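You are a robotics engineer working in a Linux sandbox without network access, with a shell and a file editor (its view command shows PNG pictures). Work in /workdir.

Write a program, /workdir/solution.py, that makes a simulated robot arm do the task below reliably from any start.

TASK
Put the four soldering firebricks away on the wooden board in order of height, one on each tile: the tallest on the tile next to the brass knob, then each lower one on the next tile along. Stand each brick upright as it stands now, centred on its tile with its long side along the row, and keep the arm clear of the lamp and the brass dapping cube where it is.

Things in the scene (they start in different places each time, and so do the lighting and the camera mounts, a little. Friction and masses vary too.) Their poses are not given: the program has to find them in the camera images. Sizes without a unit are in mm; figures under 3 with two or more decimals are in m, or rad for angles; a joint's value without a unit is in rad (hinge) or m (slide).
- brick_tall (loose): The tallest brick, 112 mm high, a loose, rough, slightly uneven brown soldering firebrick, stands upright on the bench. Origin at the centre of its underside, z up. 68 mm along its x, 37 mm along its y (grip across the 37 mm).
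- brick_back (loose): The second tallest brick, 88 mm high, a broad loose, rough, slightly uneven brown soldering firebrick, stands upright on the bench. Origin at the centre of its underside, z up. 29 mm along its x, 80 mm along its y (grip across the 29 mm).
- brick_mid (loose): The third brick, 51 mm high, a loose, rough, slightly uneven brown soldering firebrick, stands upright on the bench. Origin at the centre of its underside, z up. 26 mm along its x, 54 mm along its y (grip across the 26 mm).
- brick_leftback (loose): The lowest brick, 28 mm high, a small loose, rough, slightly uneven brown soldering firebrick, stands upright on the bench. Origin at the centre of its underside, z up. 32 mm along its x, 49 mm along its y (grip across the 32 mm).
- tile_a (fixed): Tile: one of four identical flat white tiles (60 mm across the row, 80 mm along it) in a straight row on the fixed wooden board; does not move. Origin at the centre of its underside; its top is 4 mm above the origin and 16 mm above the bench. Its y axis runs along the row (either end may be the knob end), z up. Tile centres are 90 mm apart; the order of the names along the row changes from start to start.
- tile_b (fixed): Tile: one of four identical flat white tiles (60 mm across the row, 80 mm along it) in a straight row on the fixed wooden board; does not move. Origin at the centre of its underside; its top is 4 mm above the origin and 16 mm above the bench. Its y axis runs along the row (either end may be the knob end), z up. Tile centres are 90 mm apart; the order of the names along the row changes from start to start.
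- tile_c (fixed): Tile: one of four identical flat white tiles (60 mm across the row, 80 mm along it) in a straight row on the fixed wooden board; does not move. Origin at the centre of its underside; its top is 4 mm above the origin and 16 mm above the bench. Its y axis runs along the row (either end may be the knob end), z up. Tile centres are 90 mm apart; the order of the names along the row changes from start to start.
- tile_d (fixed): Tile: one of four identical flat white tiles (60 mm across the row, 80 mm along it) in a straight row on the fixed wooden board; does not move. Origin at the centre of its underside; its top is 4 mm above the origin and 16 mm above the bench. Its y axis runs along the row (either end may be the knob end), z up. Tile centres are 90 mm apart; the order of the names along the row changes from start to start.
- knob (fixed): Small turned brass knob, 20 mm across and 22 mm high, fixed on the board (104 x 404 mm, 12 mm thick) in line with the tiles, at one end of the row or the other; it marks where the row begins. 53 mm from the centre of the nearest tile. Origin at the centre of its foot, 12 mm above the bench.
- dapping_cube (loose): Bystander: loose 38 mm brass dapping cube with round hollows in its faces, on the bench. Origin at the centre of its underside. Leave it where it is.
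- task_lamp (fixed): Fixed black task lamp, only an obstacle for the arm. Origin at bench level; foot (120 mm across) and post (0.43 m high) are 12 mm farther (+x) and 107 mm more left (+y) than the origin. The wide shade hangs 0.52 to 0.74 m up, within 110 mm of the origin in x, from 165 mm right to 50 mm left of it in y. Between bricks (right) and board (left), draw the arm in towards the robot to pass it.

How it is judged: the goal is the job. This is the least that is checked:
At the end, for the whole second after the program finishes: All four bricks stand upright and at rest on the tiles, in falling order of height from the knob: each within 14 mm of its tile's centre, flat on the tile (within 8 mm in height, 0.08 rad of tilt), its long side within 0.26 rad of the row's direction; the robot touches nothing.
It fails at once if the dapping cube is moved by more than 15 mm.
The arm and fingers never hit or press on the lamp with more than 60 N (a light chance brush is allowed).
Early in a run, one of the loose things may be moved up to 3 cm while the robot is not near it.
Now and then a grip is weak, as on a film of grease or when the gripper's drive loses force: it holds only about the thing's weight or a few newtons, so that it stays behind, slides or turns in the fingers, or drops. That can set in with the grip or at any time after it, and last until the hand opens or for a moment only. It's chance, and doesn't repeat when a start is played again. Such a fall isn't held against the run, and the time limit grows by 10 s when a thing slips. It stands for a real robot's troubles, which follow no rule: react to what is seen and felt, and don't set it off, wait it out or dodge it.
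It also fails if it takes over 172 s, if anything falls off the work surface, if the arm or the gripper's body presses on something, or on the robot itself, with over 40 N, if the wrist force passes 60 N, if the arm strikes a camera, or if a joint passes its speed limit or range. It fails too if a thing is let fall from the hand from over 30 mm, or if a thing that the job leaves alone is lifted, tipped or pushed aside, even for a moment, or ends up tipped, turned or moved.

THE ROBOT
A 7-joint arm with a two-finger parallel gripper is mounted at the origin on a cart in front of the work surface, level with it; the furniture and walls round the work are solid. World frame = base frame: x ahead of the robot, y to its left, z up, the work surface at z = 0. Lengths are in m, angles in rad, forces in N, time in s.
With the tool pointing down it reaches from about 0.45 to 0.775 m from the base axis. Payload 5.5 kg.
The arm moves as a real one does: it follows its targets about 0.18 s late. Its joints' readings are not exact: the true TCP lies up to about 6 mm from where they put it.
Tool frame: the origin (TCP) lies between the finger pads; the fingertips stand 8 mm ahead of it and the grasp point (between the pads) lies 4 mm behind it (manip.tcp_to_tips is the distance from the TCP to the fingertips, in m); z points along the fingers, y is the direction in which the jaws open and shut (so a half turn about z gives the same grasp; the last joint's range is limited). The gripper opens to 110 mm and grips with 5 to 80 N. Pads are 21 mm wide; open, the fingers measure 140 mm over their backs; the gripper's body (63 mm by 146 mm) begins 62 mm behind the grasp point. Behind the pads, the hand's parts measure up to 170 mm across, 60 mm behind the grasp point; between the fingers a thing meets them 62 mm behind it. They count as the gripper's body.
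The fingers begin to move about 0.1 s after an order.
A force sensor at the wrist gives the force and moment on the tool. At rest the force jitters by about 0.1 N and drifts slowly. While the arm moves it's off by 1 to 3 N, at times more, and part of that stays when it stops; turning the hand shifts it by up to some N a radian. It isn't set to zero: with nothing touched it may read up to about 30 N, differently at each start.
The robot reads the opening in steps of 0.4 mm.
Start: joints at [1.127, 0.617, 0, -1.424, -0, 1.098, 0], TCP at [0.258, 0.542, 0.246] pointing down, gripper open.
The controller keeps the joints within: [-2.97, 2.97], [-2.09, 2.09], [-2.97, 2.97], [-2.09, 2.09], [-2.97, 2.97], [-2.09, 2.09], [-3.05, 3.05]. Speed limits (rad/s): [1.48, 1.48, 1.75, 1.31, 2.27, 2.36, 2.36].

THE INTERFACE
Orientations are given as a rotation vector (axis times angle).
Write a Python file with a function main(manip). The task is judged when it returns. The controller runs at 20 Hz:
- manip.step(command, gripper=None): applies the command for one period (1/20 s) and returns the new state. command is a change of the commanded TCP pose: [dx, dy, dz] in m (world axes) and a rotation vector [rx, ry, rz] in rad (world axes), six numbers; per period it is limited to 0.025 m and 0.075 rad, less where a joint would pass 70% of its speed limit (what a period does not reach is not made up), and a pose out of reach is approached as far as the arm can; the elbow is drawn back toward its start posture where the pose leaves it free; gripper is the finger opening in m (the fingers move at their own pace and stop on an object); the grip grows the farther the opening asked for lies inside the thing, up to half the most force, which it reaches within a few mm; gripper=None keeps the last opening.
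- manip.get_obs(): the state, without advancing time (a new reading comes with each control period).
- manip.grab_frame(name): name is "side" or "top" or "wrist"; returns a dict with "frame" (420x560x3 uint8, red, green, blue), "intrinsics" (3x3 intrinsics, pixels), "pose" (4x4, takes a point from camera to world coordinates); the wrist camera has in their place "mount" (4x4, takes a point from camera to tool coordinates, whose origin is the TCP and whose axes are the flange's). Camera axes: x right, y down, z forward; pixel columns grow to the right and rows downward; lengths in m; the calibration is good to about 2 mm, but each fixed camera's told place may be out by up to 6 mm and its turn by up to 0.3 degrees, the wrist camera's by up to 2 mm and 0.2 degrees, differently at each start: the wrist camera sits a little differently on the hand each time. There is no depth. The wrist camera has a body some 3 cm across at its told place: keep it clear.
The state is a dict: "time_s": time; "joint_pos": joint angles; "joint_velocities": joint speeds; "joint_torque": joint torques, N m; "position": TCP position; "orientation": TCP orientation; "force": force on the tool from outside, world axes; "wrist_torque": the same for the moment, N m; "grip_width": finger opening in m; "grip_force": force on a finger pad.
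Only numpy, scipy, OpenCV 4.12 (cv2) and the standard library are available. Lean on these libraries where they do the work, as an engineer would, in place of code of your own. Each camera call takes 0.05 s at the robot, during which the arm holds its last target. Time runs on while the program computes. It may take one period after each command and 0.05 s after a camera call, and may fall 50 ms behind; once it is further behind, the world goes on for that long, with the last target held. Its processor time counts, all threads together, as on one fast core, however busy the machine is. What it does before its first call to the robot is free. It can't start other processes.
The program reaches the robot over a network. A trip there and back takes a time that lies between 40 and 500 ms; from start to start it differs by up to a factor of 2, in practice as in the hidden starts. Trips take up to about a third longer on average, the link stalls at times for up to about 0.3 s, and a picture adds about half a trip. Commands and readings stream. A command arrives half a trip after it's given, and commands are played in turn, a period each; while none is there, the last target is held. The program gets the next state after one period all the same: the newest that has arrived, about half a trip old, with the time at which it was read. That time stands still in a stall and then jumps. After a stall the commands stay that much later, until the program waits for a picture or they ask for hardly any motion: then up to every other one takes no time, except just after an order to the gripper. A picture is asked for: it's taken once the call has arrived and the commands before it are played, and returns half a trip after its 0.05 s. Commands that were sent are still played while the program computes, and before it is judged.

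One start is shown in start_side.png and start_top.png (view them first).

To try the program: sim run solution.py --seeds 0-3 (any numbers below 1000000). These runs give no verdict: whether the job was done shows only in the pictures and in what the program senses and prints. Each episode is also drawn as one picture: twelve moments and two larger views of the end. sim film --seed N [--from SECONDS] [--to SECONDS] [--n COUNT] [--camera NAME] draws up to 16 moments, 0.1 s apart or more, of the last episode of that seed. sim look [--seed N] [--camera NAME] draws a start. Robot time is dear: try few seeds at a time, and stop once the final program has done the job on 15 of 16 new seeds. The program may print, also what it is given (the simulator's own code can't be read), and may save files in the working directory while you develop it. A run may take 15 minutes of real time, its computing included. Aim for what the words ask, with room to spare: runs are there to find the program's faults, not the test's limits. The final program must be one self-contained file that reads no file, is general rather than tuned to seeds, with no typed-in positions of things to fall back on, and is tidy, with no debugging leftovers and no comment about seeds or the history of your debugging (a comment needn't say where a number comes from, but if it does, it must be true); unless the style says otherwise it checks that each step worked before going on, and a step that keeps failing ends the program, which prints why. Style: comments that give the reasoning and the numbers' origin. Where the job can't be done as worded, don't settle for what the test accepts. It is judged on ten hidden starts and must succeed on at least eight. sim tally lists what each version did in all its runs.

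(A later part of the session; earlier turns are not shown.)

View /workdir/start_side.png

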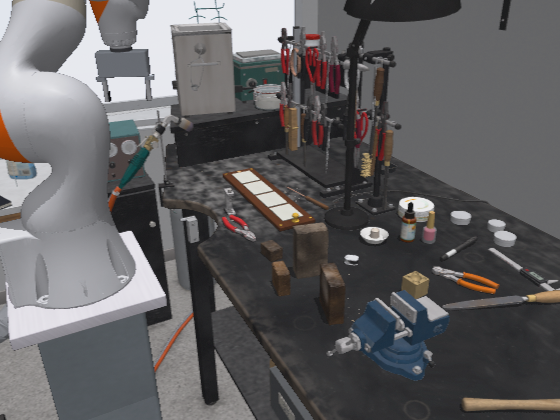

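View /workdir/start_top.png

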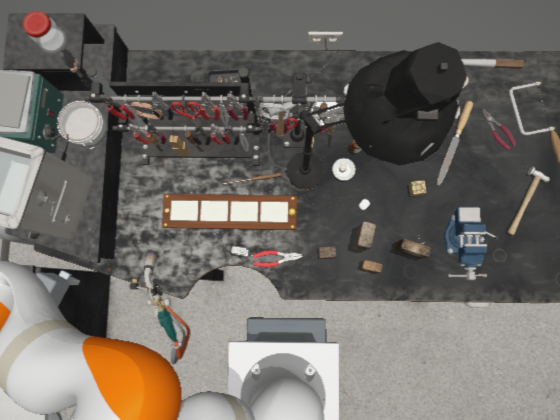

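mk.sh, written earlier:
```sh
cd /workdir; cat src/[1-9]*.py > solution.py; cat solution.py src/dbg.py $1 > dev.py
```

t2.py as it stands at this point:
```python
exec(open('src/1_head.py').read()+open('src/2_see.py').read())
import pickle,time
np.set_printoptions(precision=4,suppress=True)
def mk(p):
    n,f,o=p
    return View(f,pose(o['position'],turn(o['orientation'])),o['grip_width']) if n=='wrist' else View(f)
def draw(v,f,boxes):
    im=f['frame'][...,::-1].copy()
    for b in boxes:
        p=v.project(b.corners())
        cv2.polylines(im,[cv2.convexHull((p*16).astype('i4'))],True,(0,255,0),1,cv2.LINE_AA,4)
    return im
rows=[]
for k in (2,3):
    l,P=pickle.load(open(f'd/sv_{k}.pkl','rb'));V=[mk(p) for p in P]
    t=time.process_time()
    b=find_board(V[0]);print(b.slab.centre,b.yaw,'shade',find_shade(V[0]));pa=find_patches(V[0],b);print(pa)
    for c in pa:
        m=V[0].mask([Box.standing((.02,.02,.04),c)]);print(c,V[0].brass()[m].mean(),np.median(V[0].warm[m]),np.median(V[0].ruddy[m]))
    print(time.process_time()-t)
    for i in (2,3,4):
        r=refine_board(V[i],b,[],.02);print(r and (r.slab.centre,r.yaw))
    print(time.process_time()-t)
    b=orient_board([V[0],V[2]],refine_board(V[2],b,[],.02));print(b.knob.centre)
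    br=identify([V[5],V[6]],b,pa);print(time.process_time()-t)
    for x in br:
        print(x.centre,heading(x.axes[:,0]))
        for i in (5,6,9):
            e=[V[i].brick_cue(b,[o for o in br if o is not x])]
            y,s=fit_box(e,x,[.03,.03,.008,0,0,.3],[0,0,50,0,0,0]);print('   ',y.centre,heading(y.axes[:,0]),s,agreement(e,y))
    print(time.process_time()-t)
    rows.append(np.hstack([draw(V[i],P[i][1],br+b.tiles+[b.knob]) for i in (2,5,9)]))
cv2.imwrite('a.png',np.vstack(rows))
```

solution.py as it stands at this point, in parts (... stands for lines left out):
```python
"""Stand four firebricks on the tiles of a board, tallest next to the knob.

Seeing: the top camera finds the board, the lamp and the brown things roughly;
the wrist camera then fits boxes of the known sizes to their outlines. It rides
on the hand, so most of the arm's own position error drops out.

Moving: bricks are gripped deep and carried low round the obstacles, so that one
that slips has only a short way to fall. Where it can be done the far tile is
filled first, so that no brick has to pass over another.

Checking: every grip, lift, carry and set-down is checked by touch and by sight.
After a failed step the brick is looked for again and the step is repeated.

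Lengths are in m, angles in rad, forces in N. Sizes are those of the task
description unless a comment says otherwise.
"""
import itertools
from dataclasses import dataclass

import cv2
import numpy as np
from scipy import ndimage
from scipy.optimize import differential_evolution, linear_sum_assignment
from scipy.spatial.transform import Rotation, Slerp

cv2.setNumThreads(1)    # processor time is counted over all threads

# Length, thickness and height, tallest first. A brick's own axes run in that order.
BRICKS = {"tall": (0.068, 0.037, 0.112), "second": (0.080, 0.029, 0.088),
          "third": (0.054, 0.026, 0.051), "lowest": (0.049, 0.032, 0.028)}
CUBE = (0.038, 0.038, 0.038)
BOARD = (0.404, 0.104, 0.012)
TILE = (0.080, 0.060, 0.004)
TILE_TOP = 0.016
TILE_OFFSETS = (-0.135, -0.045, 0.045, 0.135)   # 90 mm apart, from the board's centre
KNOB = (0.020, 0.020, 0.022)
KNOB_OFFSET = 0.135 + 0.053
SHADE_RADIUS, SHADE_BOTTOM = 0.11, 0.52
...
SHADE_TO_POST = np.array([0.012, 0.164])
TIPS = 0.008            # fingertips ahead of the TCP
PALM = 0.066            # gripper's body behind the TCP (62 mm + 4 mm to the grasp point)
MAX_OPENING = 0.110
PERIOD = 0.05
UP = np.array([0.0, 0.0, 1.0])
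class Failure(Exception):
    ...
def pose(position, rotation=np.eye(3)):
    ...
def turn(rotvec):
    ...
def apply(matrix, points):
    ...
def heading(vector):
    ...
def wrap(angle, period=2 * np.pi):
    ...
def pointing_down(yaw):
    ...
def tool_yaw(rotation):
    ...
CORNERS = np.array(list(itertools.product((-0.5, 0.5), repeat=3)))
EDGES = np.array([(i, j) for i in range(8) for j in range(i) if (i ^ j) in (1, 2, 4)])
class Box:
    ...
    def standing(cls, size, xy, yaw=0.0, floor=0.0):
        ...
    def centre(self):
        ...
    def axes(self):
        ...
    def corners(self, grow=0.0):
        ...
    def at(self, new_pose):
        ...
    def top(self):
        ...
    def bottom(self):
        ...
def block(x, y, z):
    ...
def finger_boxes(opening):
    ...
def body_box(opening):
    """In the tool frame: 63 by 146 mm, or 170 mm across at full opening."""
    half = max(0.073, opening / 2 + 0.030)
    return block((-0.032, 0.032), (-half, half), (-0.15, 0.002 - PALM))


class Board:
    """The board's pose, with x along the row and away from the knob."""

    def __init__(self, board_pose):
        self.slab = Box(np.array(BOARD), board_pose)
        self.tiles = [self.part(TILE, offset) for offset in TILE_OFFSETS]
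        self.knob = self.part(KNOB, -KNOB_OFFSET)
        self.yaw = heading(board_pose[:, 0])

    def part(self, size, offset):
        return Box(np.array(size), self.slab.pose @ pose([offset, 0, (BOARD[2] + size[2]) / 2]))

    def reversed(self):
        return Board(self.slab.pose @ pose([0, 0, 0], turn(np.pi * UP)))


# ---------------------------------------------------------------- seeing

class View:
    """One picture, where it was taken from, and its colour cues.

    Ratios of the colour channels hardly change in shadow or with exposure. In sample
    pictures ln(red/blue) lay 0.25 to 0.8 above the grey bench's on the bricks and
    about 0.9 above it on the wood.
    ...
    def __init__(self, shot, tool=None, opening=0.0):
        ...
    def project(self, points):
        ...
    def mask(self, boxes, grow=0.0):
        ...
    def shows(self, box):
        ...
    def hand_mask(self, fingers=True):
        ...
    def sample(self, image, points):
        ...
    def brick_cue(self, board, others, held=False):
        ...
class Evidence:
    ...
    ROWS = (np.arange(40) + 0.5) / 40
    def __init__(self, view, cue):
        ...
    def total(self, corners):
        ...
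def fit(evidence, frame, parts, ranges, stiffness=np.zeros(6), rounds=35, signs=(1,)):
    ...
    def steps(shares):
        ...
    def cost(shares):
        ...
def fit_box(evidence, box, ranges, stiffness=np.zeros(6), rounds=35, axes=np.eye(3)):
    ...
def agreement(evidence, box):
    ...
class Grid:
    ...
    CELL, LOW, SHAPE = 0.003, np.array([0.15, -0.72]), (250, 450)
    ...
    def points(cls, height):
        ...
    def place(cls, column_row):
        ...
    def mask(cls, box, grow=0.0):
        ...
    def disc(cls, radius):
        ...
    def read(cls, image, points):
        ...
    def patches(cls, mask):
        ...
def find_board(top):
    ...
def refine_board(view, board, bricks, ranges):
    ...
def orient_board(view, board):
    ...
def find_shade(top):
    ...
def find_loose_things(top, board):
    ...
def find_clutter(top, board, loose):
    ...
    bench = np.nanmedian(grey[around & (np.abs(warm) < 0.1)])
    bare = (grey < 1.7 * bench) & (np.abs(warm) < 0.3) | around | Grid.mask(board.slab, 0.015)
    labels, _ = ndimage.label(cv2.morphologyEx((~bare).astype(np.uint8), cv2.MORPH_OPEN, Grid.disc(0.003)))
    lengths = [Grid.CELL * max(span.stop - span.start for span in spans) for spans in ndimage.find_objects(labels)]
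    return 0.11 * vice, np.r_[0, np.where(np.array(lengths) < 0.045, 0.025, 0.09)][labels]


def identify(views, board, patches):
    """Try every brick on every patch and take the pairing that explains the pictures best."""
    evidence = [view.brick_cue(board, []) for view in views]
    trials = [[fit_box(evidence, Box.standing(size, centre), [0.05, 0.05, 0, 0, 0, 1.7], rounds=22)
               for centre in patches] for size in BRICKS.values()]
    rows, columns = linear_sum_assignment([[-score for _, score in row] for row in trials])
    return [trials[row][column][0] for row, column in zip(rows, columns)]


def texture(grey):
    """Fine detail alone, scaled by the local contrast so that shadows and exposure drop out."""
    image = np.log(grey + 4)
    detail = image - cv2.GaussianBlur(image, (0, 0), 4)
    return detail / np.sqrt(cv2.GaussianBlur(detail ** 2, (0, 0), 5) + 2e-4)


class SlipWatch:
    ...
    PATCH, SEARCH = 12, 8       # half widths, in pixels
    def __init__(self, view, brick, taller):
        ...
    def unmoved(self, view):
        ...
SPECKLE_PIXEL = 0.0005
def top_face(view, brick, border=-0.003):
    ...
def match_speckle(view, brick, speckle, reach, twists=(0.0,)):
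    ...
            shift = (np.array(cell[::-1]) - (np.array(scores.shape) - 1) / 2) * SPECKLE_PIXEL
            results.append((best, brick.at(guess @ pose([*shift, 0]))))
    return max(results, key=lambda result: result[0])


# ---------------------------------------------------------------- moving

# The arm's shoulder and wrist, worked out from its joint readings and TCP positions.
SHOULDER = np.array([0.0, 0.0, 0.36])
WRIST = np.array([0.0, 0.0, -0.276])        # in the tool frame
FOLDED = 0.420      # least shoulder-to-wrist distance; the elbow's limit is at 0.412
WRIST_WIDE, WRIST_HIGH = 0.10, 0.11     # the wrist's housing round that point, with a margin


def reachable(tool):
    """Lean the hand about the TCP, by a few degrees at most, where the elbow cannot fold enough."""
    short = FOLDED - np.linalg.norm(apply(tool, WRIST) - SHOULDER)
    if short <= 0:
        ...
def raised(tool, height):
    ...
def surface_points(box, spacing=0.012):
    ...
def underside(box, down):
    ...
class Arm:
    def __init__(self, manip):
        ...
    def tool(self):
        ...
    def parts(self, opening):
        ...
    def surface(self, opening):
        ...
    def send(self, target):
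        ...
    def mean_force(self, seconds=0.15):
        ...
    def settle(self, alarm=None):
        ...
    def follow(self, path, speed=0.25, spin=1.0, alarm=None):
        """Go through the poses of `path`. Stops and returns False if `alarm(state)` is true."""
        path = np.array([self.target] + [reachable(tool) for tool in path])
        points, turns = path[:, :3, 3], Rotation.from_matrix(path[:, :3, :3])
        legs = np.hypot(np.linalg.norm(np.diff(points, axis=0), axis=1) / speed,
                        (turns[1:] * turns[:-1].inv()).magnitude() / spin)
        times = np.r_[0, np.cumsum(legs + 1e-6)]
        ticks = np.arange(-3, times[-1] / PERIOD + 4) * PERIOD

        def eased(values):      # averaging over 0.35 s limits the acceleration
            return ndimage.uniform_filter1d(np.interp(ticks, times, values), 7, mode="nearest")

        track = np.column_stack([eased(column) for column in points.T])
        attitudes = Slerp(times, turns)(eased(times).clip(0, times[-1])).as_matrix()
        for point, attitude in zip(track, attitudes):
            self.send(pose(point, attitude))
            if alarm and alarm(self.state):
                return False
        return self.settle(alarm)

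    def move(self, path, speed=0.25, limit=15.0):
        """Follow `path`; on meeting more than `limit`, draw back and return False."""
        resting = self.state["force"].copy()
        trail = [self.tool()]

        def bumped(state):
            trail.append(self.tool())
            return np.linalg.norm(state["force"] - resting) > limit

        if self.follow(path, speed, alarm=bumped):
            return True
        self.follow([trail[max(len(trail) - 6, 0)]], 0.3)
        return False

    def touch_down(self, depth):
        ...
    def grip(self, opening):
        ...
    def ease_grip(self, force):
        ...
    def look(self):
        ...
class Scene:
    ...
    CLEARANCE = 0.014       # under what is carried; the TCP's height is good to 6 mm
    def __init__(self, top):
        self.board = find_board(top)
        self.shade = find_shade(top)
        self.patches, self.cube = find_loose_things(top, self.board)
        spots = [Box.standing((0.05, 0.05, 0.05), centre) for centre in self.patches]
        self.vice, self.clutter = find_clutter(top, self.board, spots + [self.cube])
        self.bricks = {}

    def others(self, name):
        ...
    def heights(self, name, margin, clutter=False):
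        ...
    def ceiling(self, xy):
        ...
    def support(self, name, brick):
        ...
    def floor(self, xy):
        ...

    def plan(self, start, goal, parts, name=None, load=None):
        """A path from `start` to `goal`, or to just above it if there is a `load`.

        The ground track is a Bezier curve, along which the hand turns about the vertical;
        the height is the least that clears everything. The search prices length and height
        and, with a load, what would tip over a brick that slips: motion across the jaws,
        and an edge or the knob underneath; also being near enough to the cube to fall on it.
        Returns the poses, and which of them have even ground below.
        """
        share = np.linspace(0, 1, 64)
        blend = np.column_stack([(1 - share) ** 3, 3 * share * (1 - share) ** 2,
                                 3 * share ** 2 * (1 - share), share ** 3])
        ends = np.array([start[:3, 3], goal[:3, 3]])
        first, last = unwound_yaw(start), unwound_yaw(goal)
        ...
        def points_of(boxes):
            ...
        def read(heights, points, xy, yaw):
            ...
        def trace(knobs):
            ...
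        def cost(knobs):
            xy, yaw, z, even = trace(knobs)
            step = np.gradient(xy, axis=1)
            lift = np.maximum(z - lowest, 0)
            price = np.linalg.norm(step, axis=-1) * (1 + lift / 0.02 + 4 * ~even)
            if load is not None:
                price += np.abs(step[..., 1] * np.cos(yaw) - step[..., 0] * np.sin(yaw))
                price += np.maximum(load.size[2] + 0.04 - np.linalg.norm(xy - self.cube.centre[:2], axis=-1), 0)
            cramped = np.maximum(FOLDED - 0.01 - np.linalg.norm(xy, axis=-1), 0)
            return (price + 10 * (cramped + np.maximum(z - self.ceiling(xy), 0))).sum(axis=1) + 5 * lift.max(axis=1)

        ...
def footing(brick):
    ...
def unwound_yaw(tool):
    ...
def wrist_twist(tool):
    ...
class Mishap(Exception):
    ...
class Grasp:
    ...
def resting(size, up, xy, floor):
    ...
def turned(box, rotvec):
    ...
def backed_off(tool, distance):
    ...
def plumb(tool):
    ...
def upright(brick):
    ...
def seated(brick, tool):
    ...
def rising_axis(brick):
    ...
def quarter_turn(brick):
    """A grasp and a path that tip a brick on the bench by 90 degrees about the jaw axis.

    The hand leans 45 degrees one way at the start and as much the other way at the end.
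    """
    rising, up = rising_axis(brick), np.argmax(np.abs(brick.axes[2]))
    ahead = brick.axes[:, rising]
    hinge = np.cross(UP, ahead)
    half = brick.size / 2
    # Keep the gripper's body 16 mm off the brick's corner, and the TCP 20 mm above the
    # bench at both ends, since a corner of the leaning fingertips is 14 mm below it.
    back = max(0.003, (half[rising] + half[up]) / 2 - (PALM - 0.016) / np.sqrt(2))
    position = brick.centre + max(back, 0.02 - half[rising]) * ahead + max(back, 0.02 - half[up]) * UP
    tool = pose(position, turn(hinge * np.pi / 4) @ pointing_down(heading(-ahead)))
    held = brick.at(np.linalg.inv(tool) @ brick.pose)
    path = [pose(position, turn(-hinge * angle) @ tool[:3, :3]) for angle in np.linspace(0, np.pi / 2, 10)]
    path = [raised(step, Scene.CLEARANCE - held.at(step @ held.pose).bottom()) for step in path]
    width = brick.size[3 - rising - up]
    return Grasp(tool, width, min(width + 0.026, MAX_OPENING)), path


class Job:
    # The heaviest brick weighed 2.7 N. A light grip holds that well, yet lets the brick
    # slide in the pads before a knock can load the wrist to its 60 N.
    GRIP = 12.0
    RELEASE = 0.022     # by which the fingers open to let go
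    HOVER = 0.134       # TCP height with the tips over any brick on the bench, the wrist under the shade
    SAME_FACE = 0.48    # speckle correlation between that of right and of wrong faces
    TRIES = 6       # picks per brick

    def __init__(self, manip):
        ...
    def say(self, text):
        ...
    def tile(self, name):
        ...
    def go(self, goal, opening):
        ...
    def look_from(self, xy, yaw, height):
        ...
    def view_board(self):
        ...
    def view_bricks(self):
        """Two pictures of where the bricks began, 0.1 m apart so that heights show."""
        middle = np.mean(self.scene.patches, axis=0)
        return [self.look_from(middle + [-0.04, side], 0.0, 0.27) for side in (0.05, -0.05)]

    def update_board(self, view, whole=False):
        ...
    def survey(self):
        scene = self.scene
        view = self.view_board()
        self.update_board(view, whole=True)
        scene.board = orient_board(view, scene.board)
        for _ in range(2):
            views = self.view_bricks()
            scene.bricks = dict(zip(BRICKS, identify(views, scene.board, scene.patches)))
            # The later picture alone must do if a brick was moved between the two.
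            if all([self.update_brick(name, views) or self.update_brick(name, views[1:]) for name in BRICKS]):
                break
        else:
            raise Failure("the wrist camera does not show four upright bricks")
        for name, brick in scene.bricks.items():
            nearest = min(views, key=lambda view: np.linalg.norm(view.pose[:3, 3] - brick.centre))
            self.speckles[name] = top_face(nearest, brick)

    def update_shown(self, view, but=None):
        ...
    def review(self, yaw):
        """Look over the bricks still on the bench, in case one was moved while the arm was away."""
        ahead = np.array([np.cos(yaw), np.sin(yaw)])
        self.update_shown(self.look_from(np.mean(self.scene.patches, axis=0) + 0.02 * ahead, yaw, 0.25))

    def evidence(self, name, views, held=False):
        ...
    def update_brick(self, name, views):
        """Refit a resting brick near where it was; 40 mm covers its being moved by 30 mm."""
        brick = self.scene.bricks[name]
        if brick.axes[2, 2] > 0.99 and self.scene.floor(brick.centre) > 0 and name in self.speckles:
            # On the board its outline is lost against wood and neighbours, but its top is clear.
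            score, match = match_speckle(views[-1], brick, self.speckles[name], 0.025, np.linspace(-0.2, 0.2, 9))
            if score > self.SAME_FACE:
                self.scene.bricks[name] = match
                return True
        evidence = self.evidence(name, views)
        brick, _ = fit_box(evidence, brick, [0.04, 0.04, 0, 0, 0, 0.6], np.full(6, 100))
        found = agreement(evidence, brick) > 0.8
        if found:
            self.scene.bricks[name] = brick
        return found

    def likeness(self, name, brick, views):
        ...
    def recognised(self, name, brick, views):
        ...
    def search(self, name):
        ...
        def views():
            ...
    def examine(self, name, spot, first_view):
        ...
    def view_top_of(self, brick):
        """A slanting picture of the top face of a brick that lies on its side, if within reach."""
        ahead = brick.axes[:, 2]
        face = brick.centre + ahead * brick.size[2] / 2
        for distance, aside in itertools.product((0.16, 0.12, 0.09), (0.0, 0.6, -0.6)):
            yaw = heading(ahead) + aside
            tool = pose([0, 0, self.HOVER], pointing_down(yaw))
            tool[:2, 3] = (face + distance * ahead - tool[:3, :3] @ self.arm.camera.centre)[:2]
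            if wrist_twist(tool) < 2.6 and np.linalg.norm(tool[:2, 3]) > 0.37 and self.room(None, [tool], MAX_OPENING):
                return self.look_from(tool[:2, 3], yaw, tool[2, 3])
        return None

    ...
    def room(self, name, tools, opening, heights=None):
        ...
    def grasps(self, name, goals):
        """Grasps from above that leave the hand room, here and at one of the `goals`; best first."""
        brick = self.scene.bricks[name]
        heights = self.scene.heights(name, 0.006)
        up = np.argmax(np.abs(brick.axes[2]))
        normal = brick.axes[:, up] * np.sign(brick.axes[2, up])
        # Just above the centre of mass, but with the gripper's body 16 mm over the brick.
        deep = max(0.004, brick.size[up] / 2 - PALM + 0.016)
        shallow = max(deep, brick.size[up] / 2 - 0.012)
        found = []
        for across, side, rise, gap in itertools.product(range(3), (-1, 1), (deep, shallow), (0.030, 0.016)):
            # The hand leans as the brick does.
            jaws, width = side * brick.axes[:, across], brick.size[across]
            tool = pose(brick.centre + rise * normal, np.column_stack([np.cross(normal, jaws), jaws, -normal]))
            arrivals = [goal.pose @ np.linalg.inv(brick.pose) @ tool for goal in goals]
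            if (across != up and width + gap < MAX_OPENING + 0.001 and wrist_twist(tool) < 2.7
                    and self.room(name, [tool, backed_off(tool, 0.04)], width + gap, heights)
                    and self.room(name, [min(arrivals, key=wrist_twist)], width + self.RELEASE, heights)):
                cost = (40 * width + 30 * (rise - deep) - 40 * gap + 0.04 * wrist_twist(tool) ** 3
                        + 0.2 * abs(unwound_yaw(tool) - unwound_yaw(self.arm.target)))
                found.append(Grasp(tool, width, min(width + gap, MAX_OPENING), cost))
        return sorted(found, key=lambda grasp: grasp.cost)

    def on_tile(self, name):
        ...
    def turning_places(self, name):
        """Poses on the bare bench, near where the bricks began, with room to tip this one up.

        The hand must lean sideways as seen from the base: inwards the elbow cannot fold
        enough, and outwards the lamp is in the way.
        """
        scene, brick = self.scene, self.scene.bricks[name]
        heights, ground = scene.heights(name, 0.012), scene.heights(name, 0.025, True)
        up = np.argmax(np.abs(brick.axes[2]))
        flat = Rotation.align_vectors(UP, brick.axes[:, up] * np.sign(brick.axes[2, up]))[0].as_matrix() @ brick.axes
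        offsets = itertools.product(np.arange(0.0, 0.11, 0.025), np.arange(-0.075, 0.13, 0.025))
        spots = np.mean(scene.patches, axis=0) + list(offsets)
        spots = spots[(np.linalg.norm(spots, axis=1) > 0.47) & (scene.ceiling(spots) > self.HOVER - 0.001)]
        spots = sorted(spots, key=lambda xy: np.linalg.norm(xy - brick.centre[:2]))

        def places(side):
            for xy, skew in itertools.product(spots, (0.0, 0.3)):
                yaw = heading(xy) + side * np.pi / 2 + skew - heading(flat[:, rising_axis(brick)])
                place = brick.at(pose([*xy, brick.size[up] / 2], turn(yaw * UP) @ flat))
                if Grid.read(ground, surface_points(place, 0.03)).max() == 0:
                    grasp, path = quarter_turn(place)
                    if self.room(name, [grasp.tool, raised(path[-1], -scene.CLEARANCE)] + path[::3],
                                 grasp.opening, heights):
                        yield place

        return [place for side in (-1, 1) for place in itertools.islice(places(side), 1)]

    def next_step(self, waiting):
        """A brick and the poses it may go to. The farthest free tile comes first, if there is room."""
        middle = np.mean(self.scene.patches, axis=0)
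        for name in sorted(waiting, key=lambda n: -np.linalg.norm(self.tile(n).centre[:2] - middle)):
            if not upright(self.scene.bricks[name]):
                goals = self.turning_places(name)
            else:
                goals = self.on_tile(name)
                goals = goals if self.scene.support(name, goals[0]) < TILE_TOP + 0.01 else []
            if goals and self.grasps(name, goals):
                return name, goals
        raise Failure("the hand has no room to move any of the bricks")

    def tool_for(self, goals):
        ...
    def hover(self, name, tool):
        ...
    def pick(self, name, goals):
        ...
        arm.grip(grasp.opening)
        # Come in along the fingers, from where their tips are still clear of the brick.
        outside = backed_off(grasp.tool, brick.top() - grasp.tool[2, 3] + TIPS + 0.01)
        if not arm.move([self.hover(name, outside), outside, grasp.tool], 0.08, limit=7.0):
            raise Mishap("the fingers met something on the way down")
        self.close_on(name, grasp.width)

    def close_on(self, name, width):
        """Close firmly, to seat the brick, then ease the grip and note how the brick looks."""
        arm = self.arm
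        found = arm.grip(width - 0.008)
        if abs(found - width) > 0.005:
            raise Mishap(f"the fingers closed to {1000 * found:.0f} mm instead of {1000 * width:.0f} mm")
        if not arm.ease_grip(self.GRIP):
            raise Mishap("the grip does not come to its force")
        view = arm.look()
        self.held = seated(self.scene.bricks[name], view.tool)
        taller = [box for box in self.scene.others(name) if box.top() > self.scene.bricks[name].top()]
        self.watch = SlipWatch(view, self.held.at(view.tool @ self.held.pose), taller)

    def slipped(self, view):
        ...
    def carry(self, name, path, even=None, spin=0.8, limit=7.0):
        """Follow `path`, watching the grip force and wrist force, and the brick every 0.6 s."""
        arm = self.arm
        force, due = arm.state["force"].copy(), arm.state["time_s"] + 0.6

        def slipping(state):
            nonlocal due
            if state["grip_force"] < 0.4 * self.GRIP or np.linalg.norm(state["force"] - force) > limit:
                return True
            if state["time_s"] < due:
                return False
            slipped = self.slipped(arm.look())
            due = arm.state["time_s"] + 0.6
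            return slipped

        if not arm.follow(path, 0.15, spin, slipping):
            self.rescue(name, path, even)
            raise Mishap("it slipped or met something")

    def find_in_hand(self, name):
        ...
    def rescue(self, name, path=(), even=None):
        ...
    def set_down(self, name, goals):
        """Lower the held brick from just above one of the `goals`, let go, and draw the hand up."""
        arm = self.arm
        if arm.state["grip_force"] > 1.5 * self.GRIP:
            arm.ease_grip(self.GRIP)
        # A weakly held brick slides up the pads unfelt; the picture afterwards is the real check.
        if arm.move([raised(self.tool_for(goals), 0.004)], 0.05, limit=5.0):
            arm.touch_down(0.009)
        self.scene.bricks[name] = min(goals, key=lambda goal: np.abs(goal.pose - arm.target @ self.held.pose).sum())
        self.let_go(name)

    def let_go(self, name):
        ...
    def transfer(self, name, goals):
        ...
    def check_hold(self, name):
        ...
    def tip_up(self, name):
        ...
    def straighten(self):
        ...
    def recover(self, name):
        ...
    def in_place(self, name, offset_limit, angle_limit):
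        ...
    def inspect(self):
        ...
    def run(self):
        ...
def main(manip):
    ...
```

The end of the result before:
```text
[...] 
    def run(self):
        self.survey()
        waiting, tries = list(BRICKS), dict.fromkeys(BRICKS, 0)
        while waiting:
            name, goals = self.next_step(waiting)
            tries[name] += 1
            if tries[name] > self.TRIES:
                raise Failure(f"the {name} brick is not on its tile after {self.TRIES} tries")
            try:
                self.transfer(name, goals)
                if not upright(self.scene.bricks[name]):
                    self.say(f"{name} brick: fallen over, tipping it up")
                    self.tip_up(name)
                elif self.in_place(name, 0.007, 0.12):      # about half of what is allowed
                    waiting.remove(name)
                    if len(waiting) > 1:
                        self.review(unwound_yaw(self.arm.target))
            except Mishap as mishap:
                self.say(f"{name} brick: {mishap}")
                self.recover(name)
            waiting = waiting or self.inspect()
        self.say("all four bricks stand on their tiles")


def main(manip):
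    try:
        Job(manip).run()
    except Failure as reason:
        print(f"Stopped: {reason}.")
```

```bash
cd /workdir; python3 - <<'E'
def sub(s,a,b,n=1):
    assert s.count(a)>=1,a
    return s.replace(a,b)
s=open('src/1_head.py').read()
s=sub(s,", linear_sum_assignment","")
s=sub(s,"on the hand, so most of the arm's own position error drops out.","on the hand, so most of the arm's own position error drops out. The speckle on each\nbrick's top is remembered, to find it on the board and to tell which way up it is.")
s=sub(s,"After a failed step the brick is looked for again and the step is repeated.","After a failed step the brick is looked for again, tipped back up if it has fallen\nover, and the step is repeated.")
open('src/1_head.py','w').write(s)

s=open('src/2_see.py').read()
a=s.index('def identify');b=s.index('def texture')
s=s[:a]+'''def identify(views, board, cube, patches):
    """Give each brick the patch whose outline it matches best.

    Large bricks go first and are then blanked out, since a small box would fit inside
    their outlines. The 60 mm cover a brick moved by 30 mm and the top camera's parallax.
    """
    bricks = {}
    for name, size in BRICKS.items():
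        evidence = [view.brick_cue(board, [cube, *bricks.values()]) for view in views]
        trials = [fit_box(evidence, Box.standing(size, centre), [0.06, 0.06, 0, 0, 0, 1.7], rounds=25)[0]
                  for centre in patches]
        bricks[name] = max(trials, key=lambda brick: agreement(evidence, brick))
    return bricks


'''+s[b:]
s=sub(s,"lay 0.25 to 0.8 above the grey bench's on the bricks and\n    about 0.9 above it on the wood.","on the bricks lay some 0.2 to 0.5 above the grey bench's,\n    and on the wood higher still; the thresholds below lie in those gaps.")
open('src/2_see.py','w').write(s)

s=open('src/3_move.py').read()
s=sub(s,"# The arm's shoulder and wrist, worked out from its joint readings and TCP positions.","# Shoulder and wrist of an arm with links of 0.42 and 0.40 m, which fits the given start pose.")
s=sub(s,"WRIST_WIDE, WRIST_HIGH","HOVER = 0.134       # TCP height with the tips over any brick on the bench and the wrist under the shade\nWRIST_WIDE, WRIST_HIGH")
s=s.replace("HOVER = 0.134       # TCP height with the tips over any brick on the bench and the wrist under the shade\nWRIST_WIDE, WRIST_HIGH = 0.10, 0.11     # the wrist's housing round that point, with a margin\n","WRIST_WIDE, WRIST_HIGH = 0.10, 0.11     # the wrist's housing, judged from pictures, with a margin\n# The TCP's height, 0.134, with the wrist just under the shade; the tips then clear any brick on the bench.\nHOVER = SHADE_BOTTOM + WRIST[2] - WRIST_HIGH\n")
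s=sub(s,"        self.bricks = {}\n","        self.middle = np.median(self.patches, axis=0)       # of the place where the bricks begin\n        self.bricks = {}\n")
s=sub(s,"self.cube.centre[:2], axis=-1), 0)\n","self.cube.centre[:2], axis=-1), 0)\n                price += 3 * np.maximum(HOVER - self.ceiling(xy), 0)\n")
s=sub(s,"and an edge or the knob underneath; also being near enough to the cube to fall on it.\n","and an edge or the knob underneath; also being near enough to the cube to fall on it,\n        or too near the lamp to pick it up again. The weights are a judgement: 20 mm more\n        height, for instance, doubles the price of a stretch.\n")
s=sub(s,'''        """Go through the poses of `path`. Stops and returns False if `alarm(state)` is true."""''','''        """Go through the poses of `path`. Stops and returns False if `alarm(state)` is true.

        The default pace keeps the joints to about half their speed limits.
        """''')
s=sub(s,'''        """Follow `path`; on meeting more than `limit`, draw back and return False."""''','''        """Follow `path`; on meeting more than `limit`, draw back and return False.

        The force reading is off by up to about 3 N in motion, so no limit is below 4 N.
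        """''')
open('src/3_move.py','w').write(s)

s=open('src/4_job.py').read()
s=sub(s,"    HOVER = 0.134       # TCP height with the tips over any brick on the bench, the wrist under the shade\n","")
s=s.replace("self.HOVER","HOVER")
s=sub(s,'''    # The heaviest brick weighed 2.7 N. A light grip holds that well, yet lets the brick
    # slide in the pads before a knock can load the wrist to its 60 N.
''','''    # The heaviest brick weighs about 2.5 N by the wrist sensor. A light grip holds that well,
    # and is meant to let the brick slide in the pads before a knock loads the wrist to 60 N.
''')
s=sub(s,"    RELEASE = 0.022     # by which the fingers open to let go","    RELEASE = 0.022     # by which the fingers open to let go: 11 mm clear on each side")
s=sub(s,"    TRIES = 6       # picks per brick","    TRIES = 6           # picks per brick; more would not fit in the time allowed")
s=sub(s,'''        middle = np.mean(self.scene.patches, axis=0)
        return [self.look_from(middle + [''','''        return [self.look_from(self.scene.middle + [''')
s=sub(s,"dict(zip(BRICKS, identify(views, scene.board, scene.patches)))","identify(views, scene.board, scene.cube, scene.patches)")
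s=sub(s,'''four upright bricks")
''','''four upright bricks")
        scene.middle = np.mean([brick.centre[:2] for brick in scene.bricks.values()], axis=0)
''')
s=sub(s,"        middle = np.mean(self.scene.patches, axis=0)\n","        middle = self.scene.middle\n")
s=sub(s,"np.mean(self.scene.patches, axis=0) + 0.02","self.scene.middle + 0.02")
s=sub(s,"np.mean(scene.patches, axis=0) + list","scene.middle + list")
s=sub(s,"found = agreement(evidence, brick) > 0.8","found = agreement(evidence, brick) > 0.8    # good fits gave about 0.9")
s=sub(s,'''                cost = (40 * width''','''                # Best is a deep, roomy grasp across the thin side, with little turning of the wrist.
                cost = (40 * width''')
s=sub(s,'''    def close_on(self, name, width):
        """Close firmly, to seat the brick, then ease the grip and note how the brick looks."""''','''    def close_on(self, name, width):
        """Close firmly, to seat the brick, then ease the grip and note how the brick looks.

        The bricks measured within 1 mm of their sizes, so 5 mm off is a wrong grasp.
        """''')
s=sub(s,'''and the brick every 0.6 s."""''','''and the brick every 0.6 s.

        At 0.15 m/s a brick that drops flat is too slow to topple: by its energy the
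        slimmest needs about 0.26 m/s across its thickness.
        """''')
s=sub(s,"        # A weakly held brick slides up","        # Go fast to 4 mm above, then feel for the ground down to 5 mm below where it should be.\n        # A weakly held brick slides up")
open('src/4_job.py','w').write(s)
E
sh mk.sh; cat > t8.py <<'E'
exec(open('solution.py').read())
import pickle,glob,time
np.set_printoptions(precision=3,suppress=True)
seen=set();rng=np.random.default_rng(0)
for f in sorted(glob.glob('d/r_*.pkl'))[::-1]:
    L,P=pickle.load(open(f,'rb'));key=tuple(P[0]['shot']['pose'][:3,3].round(4))
    if key in seen:continue
    seen.add(key);s=Scene(View(P[0]['shot']))
    bs=[Box(a,T) for a,T,r in P[2]['boxes'] if r is not None][:4]
    V=[View(p['shot'],p['tool'],.11) for p in P[2:4]];out=[]
    for k in range(3):
        pa=[p+(k>0)*rng.uniform(-.012,.012,2) for p in s.patches];t=time.process_time()
        r=identify(V,s.board,s.cube,pa);out.append([int(1e3*np.linalg.norm(a.centre-b.centre)) for a,b in zip(r.values(),bs)])
    print(f[4:12],out,s.middle,np.mean([b.centre[:2] for b in bs],0),'%.1f'%(time.process_time()-t),s.patches[0] if len(s.patches)>4 else '',s.patches[-1] if len(s.patches)>4 else '')
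E
python3 t8.py; awk 'length>120' solution.py; cat src/2_see.py src/3_move.py | head -700 | sed -n 1,70p
```

```text
21812653 [[0, 0, 0, 0], [0, 0, 0, 0], [0, 0, 0, 0]] [ 0.419 -0.245] [ 0.409 -0.251] 0.8  
21811334 [[0, 0, 0, 0], [0, 0, 0, 0], [0, 0, 0, 0]] [ 0.415 -0.237] [ 0.414 -0.24 ] 0.8  
21809779 [[0, 0, 0, 0], [0, 0, 0, 0], [0, 0, 0, 0]] [ 0.435 -0.231] [ 0.423 -0.231] 0.9 [ 0.73  -0.218] [ 0.359 -0.266]
21808830 [[0, 0, 0, 0], [0, 0, 0, 0], [0, 0, 0, 0]] [ 0.407 -0.244] [ 0.421 -0.233] 0.8  
21797838 [[0, 0, 0, 0], [0, 0, 0, 0], [0, 0, 0, 0]] [ 0.425 -0.245] [ 0.419 -0.25 ] 0.7  
21762147 [[0, 0, 0, 0], [0, 0, 0, 0], [0, 0, 0, 0]] [ 0.426 -0.245] [ 0.418 -0.238] 0.9  
21753424 [[0, 0, 0, 0], [0, 0, 0, 0], [0, 0, 0, 0]] [ 0.413 -0.247] [ 0.407 -0.245] 0.8  
21752257 [[0, 0, 0, 0], [0, 0, 0, 0], [0, 0, 0, 0]] [ 0.425 -0.255] [ 0.418 -0.256] 0.9 [ 0.722 -0.206] [ 0.36 -0.26]
21750508 [[0, 0, 0, 0], [0, 0, 0, 0], [0, 0, 0, 0]] [ 0.428 -0.23 ] [ 0.417 -0.234] 0.8 [ 0.728 -0.204] [ 0.347 -0.246]
21728314 [[0, 0, 0, 0], [0, 0, 0, 0], [0, 0, 0, 0]] [ 0.435 -0.224] [ 0.415 -0.251] 0.9 [ 0.723 -0.196] [ 0.352 -0.258]
21710365 [[0, 0, 0, 0], [0, 0, 0, 0], [0, 0, 0, 0]] [ 0.422 -0.248] [ 0.411 -0.241] 0.9  
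21621344 [[0, 0, 0, 0], [0, 0, 0, 0], [0, 0, 0, 0]] [ 0.426 -0.25 ] [ 0.422 -0.236] 0.9  
21599530 [[0, 0, 0, 0], [0, 0, 0, 0], [0, 0, 0, 0]] [ 0.426 -0.255] [ 0.424 -0.244] 0.8  
# ---------------------------------------------------------------- seeing

class View:
    """One picture, where it was taken from, and its colour cues.

    Ratios of the colour channels hardly change in shadow or with exposure. In sample
    pictures ln(red/blue) on the bricks lay some 0.2 to 0.5 above the grey bench's,
    and on the wood higher still; the thresholds below lie in those gaps.
    """

    def __init__(self, shot, tool=None, opening=0.0):
        self.intrinsics = np.asarray(shot["intrinsics"])
        self.tool, self.opening = tool, opening
        self.pose = np.asarray(shot["pose"]) if tool is None else tool @ shot["mount"]
        rgb = cv2.GaussianBlur(shot["frame"].astype(np.float32), (0, 0), 0.6)
        self.grey = rgb.mean(axis=2)
        self.glare = rgb[..., 0] > 240      # overexposed, so its colour is lost
        red, green, blue = cv2.split(np.log(rgb + 4))    # the 4 tames noise in the dark
        warm, ruddy = red - blue, red - green
        neutral = np.abs(warm - 0.05) < 0.2             # these give the light's own tint
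        self.warm = warm - np.median(warm[neutral])
        self.ruddy = ruddy - np.median(ruddy[neutral])

    def project(self, points):
        local = (points - self.pose[:3, 3]) @ self.pose[:3, :3]
        local[..., 2] = np.maximum(local[..., 2], 0.01)
        return (local @ self.intrinsics.T)[..., :2] / local[..., 2:]

    def mask(self, boxes, grow=0.0):
        out = np.zeros(self.grey.shape, np.uint8)
        for box in boxes:
            outline = cv2.convexHull(np.round(self.project(box.corners(grow))).astype(np.int32))
            cv2.fillConvexPoly(out, outline, 1)
        return out > 0

    def shows(self, box):
        """Whether most of `box` is in the picture and not behind the hand."""
        area = cv2.contourArea(cv2.convexHull(self.project(box.corners()).astype(np.float32)))
        return (self.mask([box]) & ~self.hand_mask()).sum() > 0.75 * area

    def hand_mask(self, fingers=True):
        if self.tool is None:
            return self.mask([])
        body = block((-0.032, 0.032), (-0.085, 0.085), (-0.12, -0.076))     # as far as it shows
        parts = [body] + (finger_boxes(self.opening) if fingers else [])
        return self.mask([part.at(self.tool @ part.pose) for part in parts])

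    def sample(self, image, points):
        """`image` at a two-dimensional array of world points; NaN outside the picture."""
        pixels = self.project(points).astype(np.float32)
        return cv2.remap(image.astype(np.float32), pixels, None, cv2.INTER_LINEAR, borderValue=np.nan)

    def brick_cue(self, board, others, held=False):
        """Evidence per pixel for (+) or against (-) one brick; 0 where it cannot be told."""
        cue = np.clip((self.warm - 0.17) / 0.07, -1, 1)
        cue[self.ruddy > 0.8] = -1      # the pliers' red handles
        on_board = self.mask([board.slab], -0.002)
        if on_board.any():      # against the white tiles a sooty face shows better by its darkness
            dark = (0.55 - self.grey / np.percentile(self.grey, 99.5)) / 0.15 + (self.warm - 0.11) / 0.05
            cue[on_board] = np.maximum(cue, np.clip(dark, -1, 1))[on_board]
        # The bricks' pale speckles can be washed out; fill such small gaps.
        cue = cv2.morphologyEx(cue, cv2.MORPH_CLOSE, np.ones((3, 3)))
        cue[self.glare & (cue < 0) & ~self.mask([board.slab])] = 0
        hidden = self.mask(others, 0.003)
        wood = self.mask([board.slab], 0.004) & ~self.mask(
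            [Box(tile.size - [0.004, 0.004, 0], tile.pose) for tile in board.tiles])
        known = wood & (cue > 0) & ~hidden
        if known.any():
            # In front of the wood only a colour unlike the wood's speaks for a brick.
            as_wood = self.ruddy > 0.7 * np.percentile(self.ruddy[known], 70)
```

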